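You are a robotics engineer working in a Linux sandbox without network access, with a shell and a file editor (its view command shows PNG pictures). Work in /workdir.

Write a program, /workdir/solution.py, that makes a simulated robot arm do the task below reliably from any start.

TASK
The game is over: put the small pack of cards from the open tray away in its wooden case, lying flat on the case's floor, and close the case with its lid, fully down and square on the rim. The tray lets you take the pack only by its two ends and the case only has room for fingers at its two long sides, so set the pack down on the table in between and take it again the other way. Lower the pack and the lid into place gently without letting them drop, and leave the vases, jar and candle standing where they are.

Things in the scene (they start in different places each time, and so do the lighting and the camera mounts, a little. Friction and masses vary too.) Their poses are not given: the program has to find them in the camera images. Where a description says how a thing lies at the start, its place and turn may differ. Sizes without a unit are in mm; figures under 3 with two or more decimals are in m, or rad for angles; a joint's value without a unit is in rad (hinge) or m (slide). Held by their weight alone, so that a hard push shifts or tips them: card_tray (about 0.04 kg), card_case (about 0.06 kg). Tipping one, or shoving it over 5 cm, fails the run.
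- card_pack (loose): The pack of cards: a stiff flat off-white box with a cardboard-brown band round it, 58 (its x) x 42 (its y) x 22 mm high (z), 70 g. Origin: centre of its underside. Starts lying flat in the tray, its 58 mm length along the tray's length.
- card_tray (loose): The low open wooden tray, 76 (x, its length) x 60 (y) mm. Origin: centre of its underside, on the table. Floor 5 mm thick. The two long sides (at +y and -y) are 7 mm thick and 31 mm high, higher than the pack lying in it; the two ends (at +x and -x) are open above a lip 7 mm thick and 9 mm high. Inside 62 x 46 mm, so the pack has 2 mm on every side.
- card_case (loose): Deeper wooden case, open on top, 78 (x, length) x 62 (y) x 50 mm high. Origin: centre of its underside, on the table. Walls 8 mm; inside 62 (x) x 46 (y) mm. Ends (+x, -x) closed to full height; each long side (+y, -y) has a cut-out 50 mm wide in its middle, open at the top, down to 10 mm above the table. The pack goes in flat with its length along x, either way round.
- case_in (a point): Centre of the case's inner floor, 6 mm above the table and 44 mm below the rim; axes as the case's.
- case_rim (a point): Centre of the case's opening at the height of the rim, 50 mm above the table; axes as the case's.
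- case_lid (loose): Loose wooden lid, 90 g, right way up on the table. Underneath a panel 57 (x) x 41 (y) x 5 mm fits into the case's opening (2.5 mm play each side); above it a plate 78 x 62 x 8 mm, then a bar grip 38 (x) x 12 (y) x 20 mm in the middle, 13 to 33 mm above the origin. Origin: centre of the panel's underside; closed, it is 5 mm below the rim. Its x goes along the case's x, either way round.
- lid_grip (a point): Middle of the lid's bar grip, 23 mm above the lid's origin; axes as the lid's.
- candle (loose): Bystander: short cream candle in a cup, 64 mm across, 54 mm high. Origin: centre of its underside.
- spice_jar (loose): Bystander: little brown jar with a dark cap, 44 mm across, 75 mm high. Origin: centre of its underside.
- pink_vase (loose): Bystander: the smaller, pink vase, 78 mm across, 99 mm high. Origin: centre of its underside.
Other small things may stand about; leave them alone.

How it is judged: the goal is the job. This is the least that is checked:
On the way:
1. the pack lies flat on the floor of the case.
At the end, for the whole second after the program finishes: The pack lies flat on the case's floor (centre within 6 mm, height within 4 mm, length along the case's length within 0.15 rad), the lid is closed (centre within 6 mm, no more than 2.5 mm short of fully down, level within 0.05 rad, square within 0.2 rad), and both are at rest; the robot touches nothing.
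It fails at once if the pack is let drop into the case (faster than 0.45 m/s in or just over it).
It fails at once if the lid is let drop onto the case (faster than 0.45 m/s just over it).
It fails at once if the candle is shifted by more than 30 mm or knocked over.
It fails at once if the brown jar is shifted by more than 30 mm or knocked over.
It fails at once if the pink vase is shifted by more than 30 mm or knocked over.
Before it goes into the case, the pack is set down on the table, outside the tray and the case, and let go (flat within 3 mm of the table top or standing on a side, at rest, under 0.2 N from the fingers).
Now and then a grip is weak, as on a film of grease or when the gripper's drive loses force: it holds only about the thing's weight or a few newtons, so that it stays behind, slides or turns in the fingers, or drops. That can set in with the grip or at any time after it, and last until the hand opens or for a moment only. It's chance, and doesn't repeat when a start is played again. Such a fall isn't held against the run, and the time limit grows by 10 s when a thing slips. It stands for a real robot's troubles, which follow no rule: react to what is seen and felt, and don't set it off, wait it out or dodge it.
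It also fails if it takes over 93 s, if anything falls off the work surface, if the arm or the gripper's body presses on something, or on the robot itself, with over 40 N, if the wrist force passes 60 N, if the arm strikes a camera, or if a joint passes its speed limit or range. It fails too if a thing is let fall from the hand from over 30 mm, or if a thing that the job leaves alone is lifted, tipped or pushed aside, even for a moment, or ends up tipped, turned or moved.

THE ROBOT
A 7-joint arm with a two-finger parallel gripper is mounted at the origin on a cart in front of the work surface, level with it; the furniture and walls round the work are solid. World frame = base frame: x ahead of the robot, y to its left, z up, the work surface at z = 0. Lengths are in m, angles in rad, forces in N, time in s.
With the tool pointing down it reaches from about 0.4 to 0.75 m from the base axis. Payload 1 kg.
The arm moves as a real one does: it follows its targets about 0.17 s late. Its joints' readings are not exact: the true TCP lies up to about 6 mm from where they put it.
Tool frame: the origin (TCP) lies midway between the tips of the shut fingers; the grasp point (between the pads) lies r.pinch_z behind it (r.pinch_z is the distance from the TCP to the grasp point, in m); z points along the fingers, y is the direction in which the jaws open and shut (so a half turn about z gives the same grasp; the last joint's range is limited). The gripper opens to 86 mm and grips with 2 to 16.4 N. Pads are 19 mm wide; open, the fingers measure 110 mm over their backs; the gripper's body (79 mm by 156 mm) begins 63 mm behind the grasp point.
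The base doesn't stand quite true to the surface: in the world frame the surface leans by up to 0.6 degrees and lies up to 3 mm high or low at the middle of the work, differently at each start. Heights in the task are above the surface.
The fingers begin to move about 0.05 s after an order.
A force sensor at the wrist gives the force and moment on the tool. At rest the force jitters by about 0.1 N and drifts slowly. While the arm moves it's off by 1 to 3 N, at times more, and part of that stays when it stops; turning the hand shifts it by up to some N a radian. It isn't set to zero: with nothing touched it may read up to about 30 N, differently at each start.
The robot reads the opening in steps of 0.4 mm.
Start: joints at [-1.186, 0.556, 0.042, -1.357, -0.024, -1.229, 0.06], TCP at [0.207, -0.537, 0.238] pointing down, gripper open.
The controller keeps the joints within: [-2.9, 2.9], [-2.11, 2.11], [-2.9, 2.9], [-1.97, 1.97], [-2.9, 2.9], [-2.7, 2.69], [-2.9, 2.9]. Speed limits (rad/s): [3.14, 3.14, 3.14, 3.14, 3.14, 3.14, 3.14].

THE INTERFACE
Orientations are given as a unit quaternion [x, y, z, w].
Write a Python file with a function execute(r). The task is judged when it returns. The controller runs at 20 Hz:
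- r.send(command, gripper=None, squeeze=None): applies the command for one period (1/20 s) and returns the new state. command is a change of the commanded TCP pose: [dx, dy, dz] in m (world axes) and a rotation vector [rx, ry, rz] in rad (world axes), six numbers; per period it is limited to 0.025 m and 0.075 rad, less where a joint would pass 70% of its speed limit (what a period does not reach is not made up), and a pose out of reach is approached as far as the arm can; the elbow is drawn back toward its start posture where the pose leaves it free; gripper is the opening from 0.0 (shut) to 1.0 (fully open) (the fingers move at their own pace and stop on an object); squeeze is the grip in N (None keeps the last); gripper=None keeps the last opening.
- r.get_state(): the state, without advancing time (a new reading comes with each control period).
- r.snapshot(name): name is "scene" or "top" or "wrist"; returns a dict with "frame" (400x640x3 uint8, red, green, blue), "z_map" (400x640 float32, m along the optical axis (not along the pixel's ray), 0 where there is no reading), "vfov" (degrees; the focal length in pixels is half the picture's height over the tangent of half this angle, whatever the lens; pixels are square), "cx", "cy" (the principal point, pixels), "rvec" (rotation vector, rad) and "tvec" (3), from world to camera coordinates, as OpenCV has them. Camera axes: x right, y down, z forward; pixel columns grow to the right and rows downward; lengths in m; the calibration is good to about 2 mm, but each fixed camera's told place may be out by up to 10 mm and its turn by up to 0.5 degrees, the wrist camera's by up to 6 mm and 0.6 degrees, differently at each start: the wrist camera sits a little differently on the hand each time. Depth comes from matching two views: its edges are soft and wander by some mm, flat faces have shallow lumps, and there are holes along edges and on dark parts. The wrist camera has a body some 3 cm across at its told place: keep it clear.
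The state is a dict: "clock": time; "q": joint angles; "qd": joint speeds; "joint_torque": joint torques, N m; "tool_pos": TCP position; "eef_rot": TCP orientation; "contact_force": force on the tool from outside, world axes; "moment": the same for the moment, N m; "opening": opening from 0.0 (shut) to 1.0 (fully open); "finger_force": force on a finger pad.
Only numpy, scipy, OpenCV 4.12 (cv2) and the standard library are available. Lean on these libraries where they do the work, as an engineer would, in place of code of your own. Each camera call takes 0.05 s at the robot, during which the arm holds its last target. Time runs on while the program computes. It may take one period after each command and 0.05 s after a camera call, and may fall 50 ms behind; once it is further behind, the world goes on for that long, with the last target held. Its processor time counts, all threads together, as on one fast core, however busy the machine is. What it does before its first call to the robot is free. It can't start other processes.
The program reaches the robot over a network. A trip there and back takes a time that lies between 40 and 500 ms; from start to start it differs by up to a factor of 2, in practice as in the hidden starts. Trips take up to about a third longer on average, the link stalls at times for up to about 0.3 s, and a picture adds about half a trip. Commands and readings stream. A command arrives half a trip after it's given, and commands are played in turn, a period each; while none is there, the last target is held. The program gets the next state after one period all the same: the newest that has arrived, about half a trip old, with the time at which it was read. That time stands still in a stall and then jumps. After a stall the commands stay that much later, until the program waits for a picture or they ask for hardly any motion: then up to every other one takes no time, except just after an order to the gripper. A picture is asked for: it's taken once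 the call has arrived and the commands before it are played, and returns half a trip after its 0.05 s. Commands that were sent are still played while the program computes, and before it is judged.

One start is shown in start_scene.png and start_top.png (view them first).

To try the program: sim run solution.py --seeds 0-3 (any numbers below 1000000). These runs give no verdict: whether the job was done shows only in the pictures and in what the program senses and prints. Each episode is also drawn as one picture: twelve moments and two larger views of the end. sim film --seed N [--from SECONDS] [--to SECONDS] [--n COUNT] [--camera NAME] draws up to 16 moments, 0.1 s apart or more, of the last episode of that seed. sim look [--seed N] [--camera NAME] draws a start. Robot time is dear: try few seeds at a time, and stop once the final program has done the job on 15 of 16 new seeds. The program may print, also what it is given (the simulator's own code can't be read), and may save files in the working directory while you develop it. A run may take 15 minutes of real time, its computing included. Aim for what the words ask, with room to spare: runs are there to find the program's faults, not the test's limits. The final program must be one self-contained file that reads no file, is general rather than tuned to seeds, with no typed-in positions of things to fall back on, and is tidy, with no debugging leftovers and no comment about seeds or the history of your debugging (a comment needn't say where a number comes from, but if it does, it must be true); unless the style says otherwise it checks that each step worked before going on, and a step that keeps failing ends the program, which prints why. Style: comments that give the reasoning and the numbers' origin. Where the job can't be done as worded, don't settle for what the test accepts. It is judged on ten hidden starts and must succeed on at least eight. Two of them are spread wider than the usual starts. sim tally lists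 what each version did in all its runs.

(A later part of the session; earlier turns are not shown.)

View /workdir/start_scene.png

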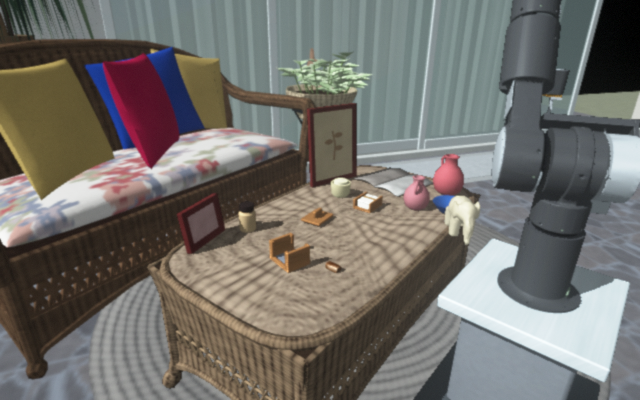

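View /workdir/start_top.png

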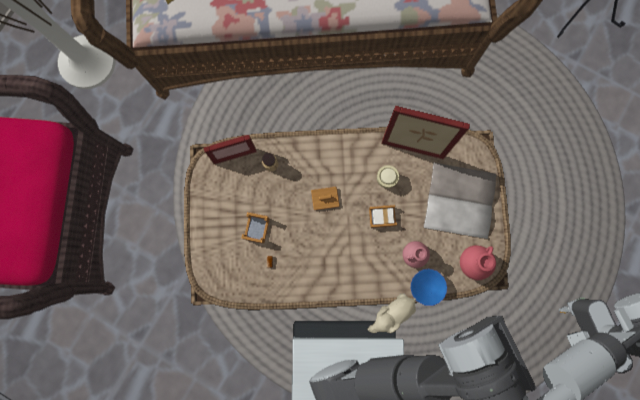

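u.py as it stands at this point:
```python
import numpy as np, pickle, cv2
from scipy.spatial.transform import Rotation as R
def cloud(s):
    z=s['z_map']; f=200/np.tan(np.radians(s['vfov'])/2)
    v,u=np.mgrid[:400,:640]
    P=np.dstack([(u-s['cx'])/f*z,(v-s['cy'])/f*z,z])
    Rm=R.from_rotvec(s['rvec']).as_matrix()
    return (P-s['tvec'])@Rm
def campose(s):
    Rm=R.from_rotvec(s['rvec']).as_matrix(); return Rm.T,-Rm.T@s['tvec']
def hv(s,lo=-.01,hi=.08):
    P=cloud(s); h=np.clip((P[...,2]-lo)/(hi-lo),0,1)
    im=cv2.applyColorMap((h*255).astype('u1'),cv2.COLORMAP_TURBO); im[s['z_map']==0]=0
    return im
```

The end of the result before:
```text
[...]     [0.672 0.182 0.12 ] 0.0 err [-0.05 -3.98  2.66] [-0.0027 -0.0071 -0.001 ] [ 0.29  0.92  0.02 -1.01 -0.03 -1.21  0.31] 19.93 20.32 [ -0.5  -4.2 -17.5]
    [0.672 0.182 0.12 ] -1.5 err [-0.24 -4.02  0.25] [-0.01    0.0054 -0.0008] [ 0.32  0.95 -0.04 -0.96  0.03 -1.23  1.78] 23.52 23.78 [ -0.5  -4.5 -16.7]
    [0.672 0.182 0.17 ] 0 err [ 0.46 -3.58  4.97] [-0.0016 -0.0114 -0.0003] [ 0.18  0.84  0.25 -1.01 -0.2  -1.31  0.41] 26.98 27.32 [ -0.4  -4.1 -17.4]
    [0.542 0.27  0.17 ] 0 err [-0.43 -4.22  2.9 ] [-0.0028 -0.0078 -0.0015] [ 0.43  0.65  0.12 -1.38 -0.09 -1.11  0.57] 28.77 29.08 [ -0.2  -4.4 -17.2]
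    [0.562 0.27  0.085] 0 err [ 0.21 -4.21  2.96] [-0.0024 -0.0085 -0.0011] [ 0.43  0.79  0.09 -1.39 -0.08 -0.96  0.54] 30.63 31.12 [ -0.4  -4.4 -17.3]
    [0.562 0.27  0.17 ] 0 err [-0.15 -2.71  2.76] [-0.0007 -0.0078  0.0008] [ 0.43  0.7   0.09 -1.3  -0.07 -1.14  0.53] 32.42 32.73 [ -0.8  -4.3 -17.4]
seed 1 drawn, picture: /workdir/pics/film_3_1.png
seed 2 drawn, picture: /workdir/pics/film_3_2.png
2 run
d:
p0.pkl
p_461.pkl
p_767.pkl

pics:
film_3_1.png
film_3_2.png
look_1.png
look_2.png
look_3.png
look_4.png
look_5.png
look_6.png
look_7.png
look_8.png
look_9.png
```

```bash
cd /workdir; python3 -c "
from u import *
o=pickle.load(open('d/p_767.pkl','rb'))
V=o['views']
rows=[np.hstack([V[i][0]['frame'][...,::-1],hv(V[i][0],-.01,.06)]) for i in (1,2,4,5,10,11)]
cv2.imwrite('m.png',np.hstack([np.vstack(rows[:3]),np.vstack(rows[3:])]))
"
```

View /workdir/m.png

View /workdir/pics/film_3_1.png

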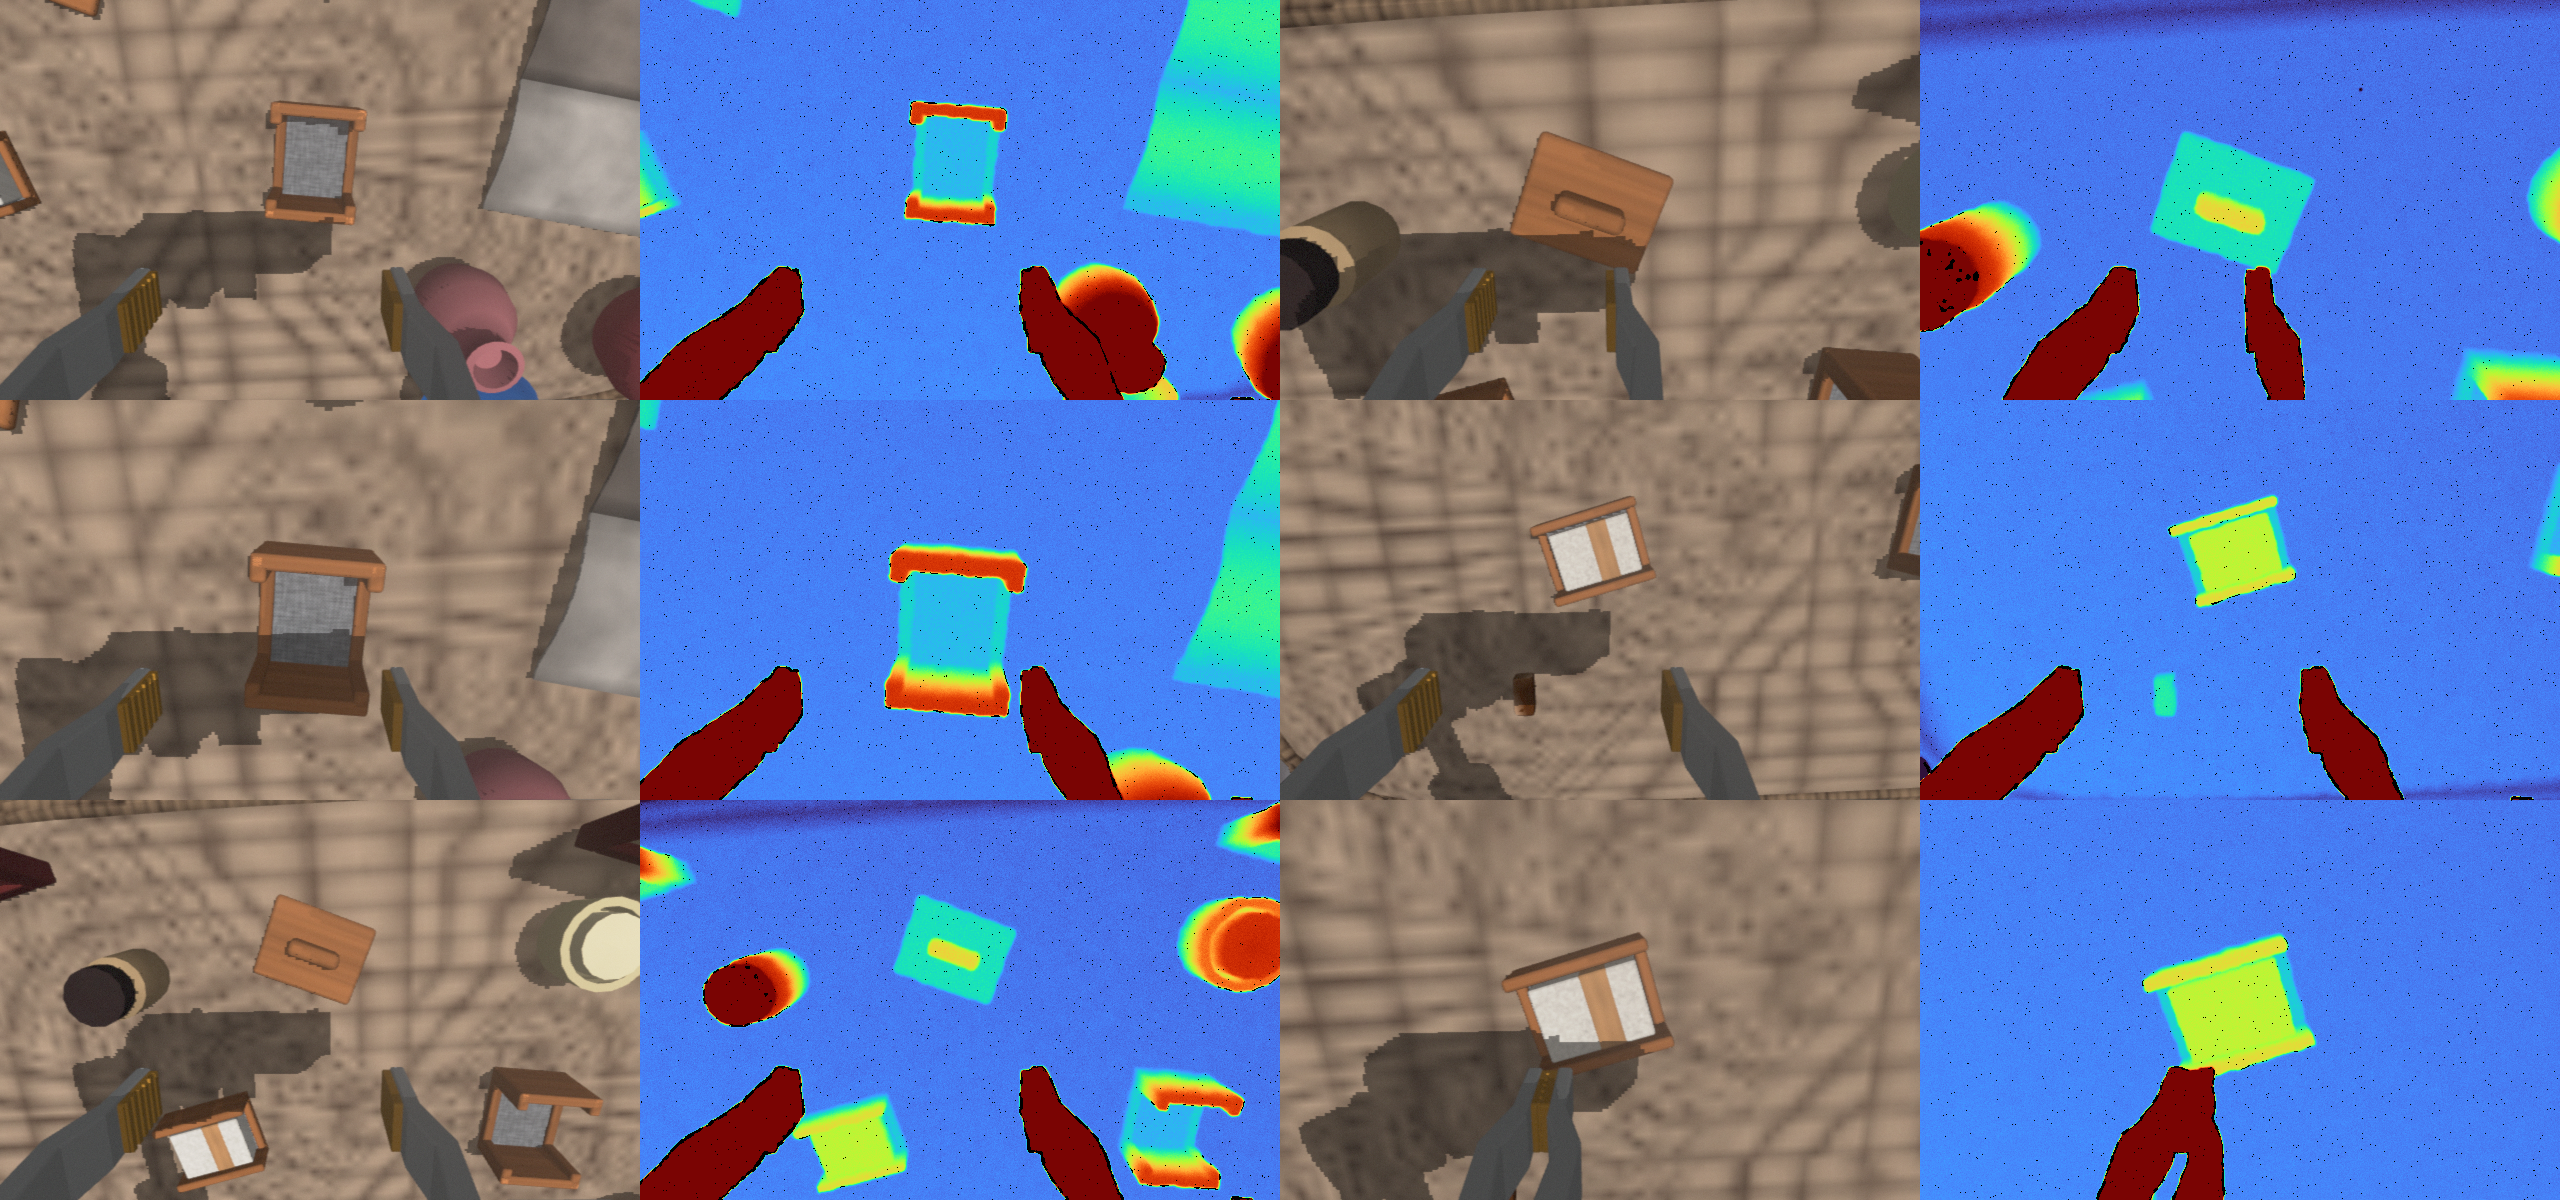

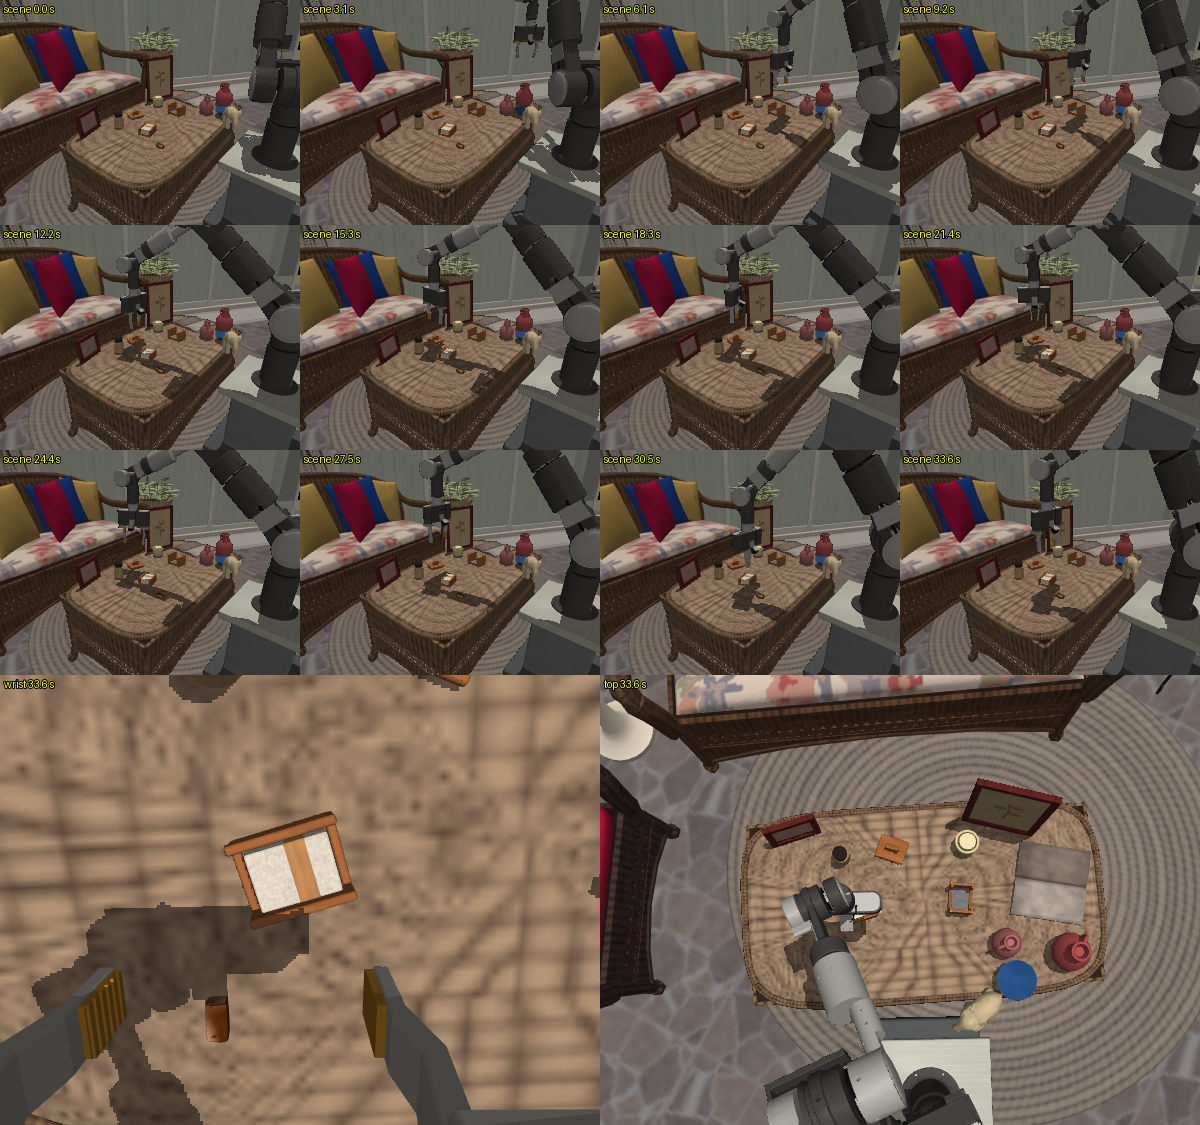

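```bash
cd /workdir; cat > a1.py <<'E'
from u import *
np.set_printoptions(precision=4,suppress=True,linewidth=170)
ims=[]
for fn in ('d/p_767.pkl','d/p_461.pkl'):
  o=pickle.load(open(fn,'rb'))
  V=o['views']
  for sn,s in V:
    T=R.from_quat(s['eef_rot']).as_matrix();Rc,pc=campose(sn)
    P=cloud(sn); m=(sn['z_map']>0)&(abs(P[...,2])<.008); Q=P[m][::20]
    for it in range(4):
        A=np.c_[Q[:,:2]-s['tool_pos'][:2],np.ones(len(Q))]; c=np.linalg.lstsq(A,Q[:,2],rcond=None)[0]; e=Q[:,2]-A@c; Q=Q[abs(e)<2.5*e.std()]
    print(T.T@(pc-s['tool_pos'])*1e3,R.from_matrix(T.T@Rc).as_rotvec(),'plane',c*1e3,round(e.std()*1e3,2),round(s['opening'],3),round(sn['vfov'],2))
  row=[]
  for i in (1,5,11):
    sn,s=V[i];T=R.from_quat(s['eef_rot']).as_matrix()
    L=((cloud(sn)-s['tool_pos'])@T)[sn['z_map']>0]; C=sn['frame'][sn['z_map']>0][:,::-1]; k=L[:,2]<.01; L=L[k];C=C[k]
    im=np.full((800,700,3),255,'u1')
    for g in range(-7,8): cv2.line(im,(350+g*50,0),(350+g*50,800),(220,200,200))
    for g in range(16): cv2.line(im,(0,g*50),(700,g*50),(220,200,200))
    cv2.line(im,(350,0),(350,800),(0,0,255));cv2.line(im,(0,450),(700,450),(0,0,255));cv2.line(im,(0,650),(700,650),(0,0,255))
    u=np.clip(350+L[:,1]*5000,0,699).astype(int)
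    im[np.clip(450+L[:,2]*5000,0,799).astype(int),u]=C
    im[np.clip(650-L[:,0]*5000,0,799).astype(int),u]=C
    row.append(im)
  ims.append(np.hstack(row))
cv2.imwrite('m.png',np.vstack(ims))
o=pickle.load(open('d/p_767.pkl','rb'));V=o['views']
a=[np.hstack([V[i][0]['frame'][y:y+200,x:x+200,::-1],hv(V[i][0],-.01,h)[y:y+200,x:x+200]]) for i,x,y,h in ((2,220,130,.06),(11,200,110,.12))]
cv2.imwrite('m2.png',cv2.resize(np.vstack(a),None,fx=4,fy=4,interpolation=0))
L=o['log']
for c,s in L[95:150:2]: print(round(s['clock'],3),c,(s['tool_pos']-c)*1e3,s['contact_force'],s['opening'])
E
python3 a1.py
```

View /workdir/m.png

View /workdir/m2.png

```text
[  72.557    17.7911 -144.5335] [-0.2179 -0.2174  1.5606] plane [-0.2429  6.779   0.0046] 1.65 0.999 52.22
[  72.4075   17.8426 -143.9896] [-0.2187 -0.2185  1.5605] plane [-4.803   0.3084  1.1805] 0.7 0.999 52.22
[  72.3455   17.8227 -144.0328] [-0.2187 -0.2186  1.5606] plane [-4.9402  0.2189  1.1694] 0.63 0.999 52.22
[  72.6242   17.8226 -143.8103] [-0.2186 -0.2185  1.5606] plane [-4.9845  0.1549  1.0777] 0.68 0.999 52.22
[  72.5795   18.2718 -144.2139] [-0.2182 -0.2182  1.5613] plane [-5.2901  2.0596  0.1449] 0.71 0.999 52.22
[  72.6222   17.5893 -144.2417] [-0.2178 -0.2183  1.5609] plane [-5.5668  1.8044  0.1116] 0.67 0.499 52.22
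[  72.4971   17.8076 -143.4436] [-0.2174 -0.2189  1.5606] plane [-4.9902 -2.8297 -0.0401] 0.7 0.999 52.22
[  72.755    17.6951 -143.8151] [-0.2188 -0.2182  1.5606] plane [-6.4327  1.5267  0.0616] 0.81 0.701 52.22
[  72.527    17.5962 -143.2968] [-0.2187 -0.2168  1.5607] plane [0.2666 2.2358 0.1432] 0.67 0.252 52.22
[  72.7208   17.8819 -145.8505] [-0.216  -0.2161  1.5608] plane [-7.4925  2.3324 -0.1993] 0.95 0.999 52.22
[  73.0407   17.8363 -144.0619] [-0.218  -0.2181  1.5613] plane [-4.7775  3.779   1.2583] 0.7 0.999 52.22
[  72.9541   18.1851 -144.3738] [-0.2174 -0.2179  1.5615] plane [-4.9352  3.5237  1.2672] 0.61 0.004 52.22
[  72.6167   17.8443 -143.9538] [-0.2185 -0.2182  1.5607] plane [-4.8025  3.547   1.1507] 0.69 0.999 52.22
[  72.577    17.7781 -144.4827] [-0.2179 -0.2175  1.5606] plane [12.9305 -8.8032 -2.5181] 3.5 0.999 52.22
[  72.6148   17.9137 -144.1826] [-0.2183 -0.218   1.5606] plane [ 8.0658  1.1241 -1.8436] 0.69 0.999 52.22
[  72.4796   17.8004 -144.0788] [-0.2186 -0.2183  1.5605] plane [ 8.1478  0.8799 -1.7583] 0.62 0.999 52.22
[  72.646    17.8118 -143.8535] [-0.2185 -0.2184  1.5606] plane [ 8.1079  0.959  -1.734 ] 0.69 0.999 52.22
[  72.6461   18.2513 -144.1834] [-0.2183 -0.2182  1.5612] plane [ 4.3284  2.6727 -0.2195] 1.02 0.999 52.22
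[  72.4976   17.6013 -144.1224] [-0.2182 -0.2184  1.5605] plane [-4.9495  1.3426 -0.5383] 1.41 0.499 52.22
[  72.522    17.8077 -143.4116] [-0.2175 -0.219   1.5606] plane [11.5112  7.4094 -0.0793] 0.77 0.999 52.22
[  72.8375   17.6125 -143.5356] [-0.2184 -0.2179  1.5605] plane [-2.002   1.1528 -0.4578] 1.31 0.701 52.22
[  72.47     17.6515 -143.3471] [-0.2188 -0.2169  1.5606] plane [3.4458 7.0688 0.1121] 0.7 0.252 52.22
[  72.5867   17.9539 -145.2277] [-0.2169 -0.2173  1.5608] plane [ 1.8293  2.1861 -0.4884] 1.21 0.999 52.22
[  72.9645   17.872  -144.1005] [-0.2178 -0.2182  1.5614] plane [7.7749 4.1844 0.3889] 0.73 0.999 52.22
[  72.624    18.1158 -143.9232] [-0.2186 -0.2183  1.5609] plane [8.069  4.0631 0.4943] 0.63 0.004 52.22
[  72.6408   17.9458 -144.1168] [-0.2185 -0.2177  1.5609] plane [7.9662 3.9725 0.4776] 0.73 0.999 52.22
6.267 [ 0.5009 -0.0768  0.1164] [-4.8634 -4.0138 38.3536] [  1.8781 -10.2571  -4.3113] 0.9988543371522095
6.358 [ 0.5041 -0.0768  0.1027] [-4.6732 -3.9245 40.1825] [  2.2023 -10.0244  -5.1426] 0.9988543371522095
6.467 [ 0.5066 -0.0768  0.092 ] [-5.3915 -3.4853 34.3837] [  2.2708 -10.525   -5.7566] 0.9988543371522095
6.558 [ 0.5081 -0.0768  0.0858] [-4.5864 -3.2687 27.506 ] [ 2.1456 -9.7015 -5.0835] 0.9988543371522095
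6.658 [ 0.5083 -0.0768  0.085 ] [-2.5858 -3.2164 16.2808] [  1.9499 -10.8091  -5.5447] 0.9988543371522095
6.758 [ 0.5083 -0.0768  0.085 ] [-1.1645 -3.4627  7.9881] [  2.4983 -10.5914  -5.1847] 0.9988543371522095
6.858 [ 0.5083 -0.0768  0.085 ] [-0.7612 -4.0099  4.364 ] [ 2.4577 -9.897  -5.4203] 0.9988543371522095
6.958 [ 0.5083 -0.0768  0.085 ] [-0.9678 -3.9     3.2475] [ 2.0583 -9.991  -4.9881] 0.9988543371522095
7.05 [ 0.5083 -0.0768  0.085 ] [-1.3541 -3.6811  2.7388] [  2.7779 -10.4375  -5.2489] 0.9988543371522095
7.158 [ 0.5083 -0.0768  0.085 ] [-2.1461 -3.5326  2.2338] [  1.9616 -10.2056  -5.346 ] 0.9988543371522095
7.25 [ 0.5083 -0.0768  0.085 ] [-1.1174 -3.6296  2.5286] [  2.1816 -10.5871  -5.1694] 0.9988543371522095
7.633 [ 0.5083 -0.0768  0.0867] [ 0.377  -3.6946  1.2417] [  2.0123 -10.3329  -5.1012] 0.9988543371522095
7.725 [ 0.5083 -0.0768  0.0983] [  0.4655  -3.737  -10.3036] [  2.1467 -10.4708  -5.1077] 0.9988543371522095
7.825 [ 0.5083 -0.0768  0.117 ] [ -0.0176  -3.6598 -28.406 ] [ 1.995  -9.9464 -4.6512] 0.9988543371522095
7.925 [ 0.5083 -0.0768  0.138 ] [ -2.5304  -3.2542 -44.0782] [  1.4999 -10.9477  -6.1192] 0.9988543371522095
8.017 [ 0.5083 -0.0768  0.1567] [ -0.765   -3.7256 -47.283 ] [ 2.0462 -9.5638 -4.4859] 0.9988543371522095
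8.125 [ 0.5083 -0.0768  0.1683] [ -0.2094  -3.7591 -38.128 ] [  2.8489 -10.3566  -5.4065] 0.9988543371522095
8.233 [ 0.5083 -0.0768  0.17  ] [  0.5543  -3.9424 -19.6618] [ 1.8641 -9.7986 -5.5097] 0.9988543371522095
8.333 [ 0.5083 -0.0768  0.17  ] [ 0.9691 -3.985  -6.6319] [  2.0522 -10.6202  -4.4734] 0.9988543371522095
8.433 [ 0.5083 -0.0768  0.17  ] [ 0.3735 -3.8117 -1.1039] [  2.2671 -10.1503  -5.1597] 0.9988543371522095
8.525 [ 0.5083 -0.0768  0.17  ] [-0.1458 -3.6769  0.5631] [  2.0569 -10.3089  -5.4095] 0.9988543371522095
8.633 [ 0.5083 -0.0768  0.17  ] [-0.1206 -3.6775  1.5905] [  2.0324 -10.2138  -5.1405] 0.9988543371522095
8.717 [ 0.5083 -0.0768  0.17  ] [-0.0227 -3.663   2.0735] [  2.0598 -10.3908  -5.3752] 0.9988543371522095
8.833 [ 0.5083 -0.0768  0.17  ] [ 0.1092 -3.71    2.5154] [  2.1182 -10.3774  -5.1444] 0.9988543371522095
9.175 [ 0.509  -0.0756  0.17  ] [-0.3464 -4.8745  3.3941] [  2.2641 -10.5032  -5.2644] 0.9988543371522095
9.275 [ 0.5146 -0.067   0.17  ] [ -5.91   -13.5188   3.4695] [  2.0943 -10.3869  -5.3302] 0.9988543371522095
9.367 [ 0.5247 -0.0514  0.17  ] [-15.5718 -28.5967   3.8723] [  1.9422 -11.066   -5.2958] 0.9988543371522095
9.475 [ 0.538  -0.0308  0.17  ] [-24.8729 -44.2084   6.2142] [  1.3592 -11.2561  -5.1809] 0.9988543371522095
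```

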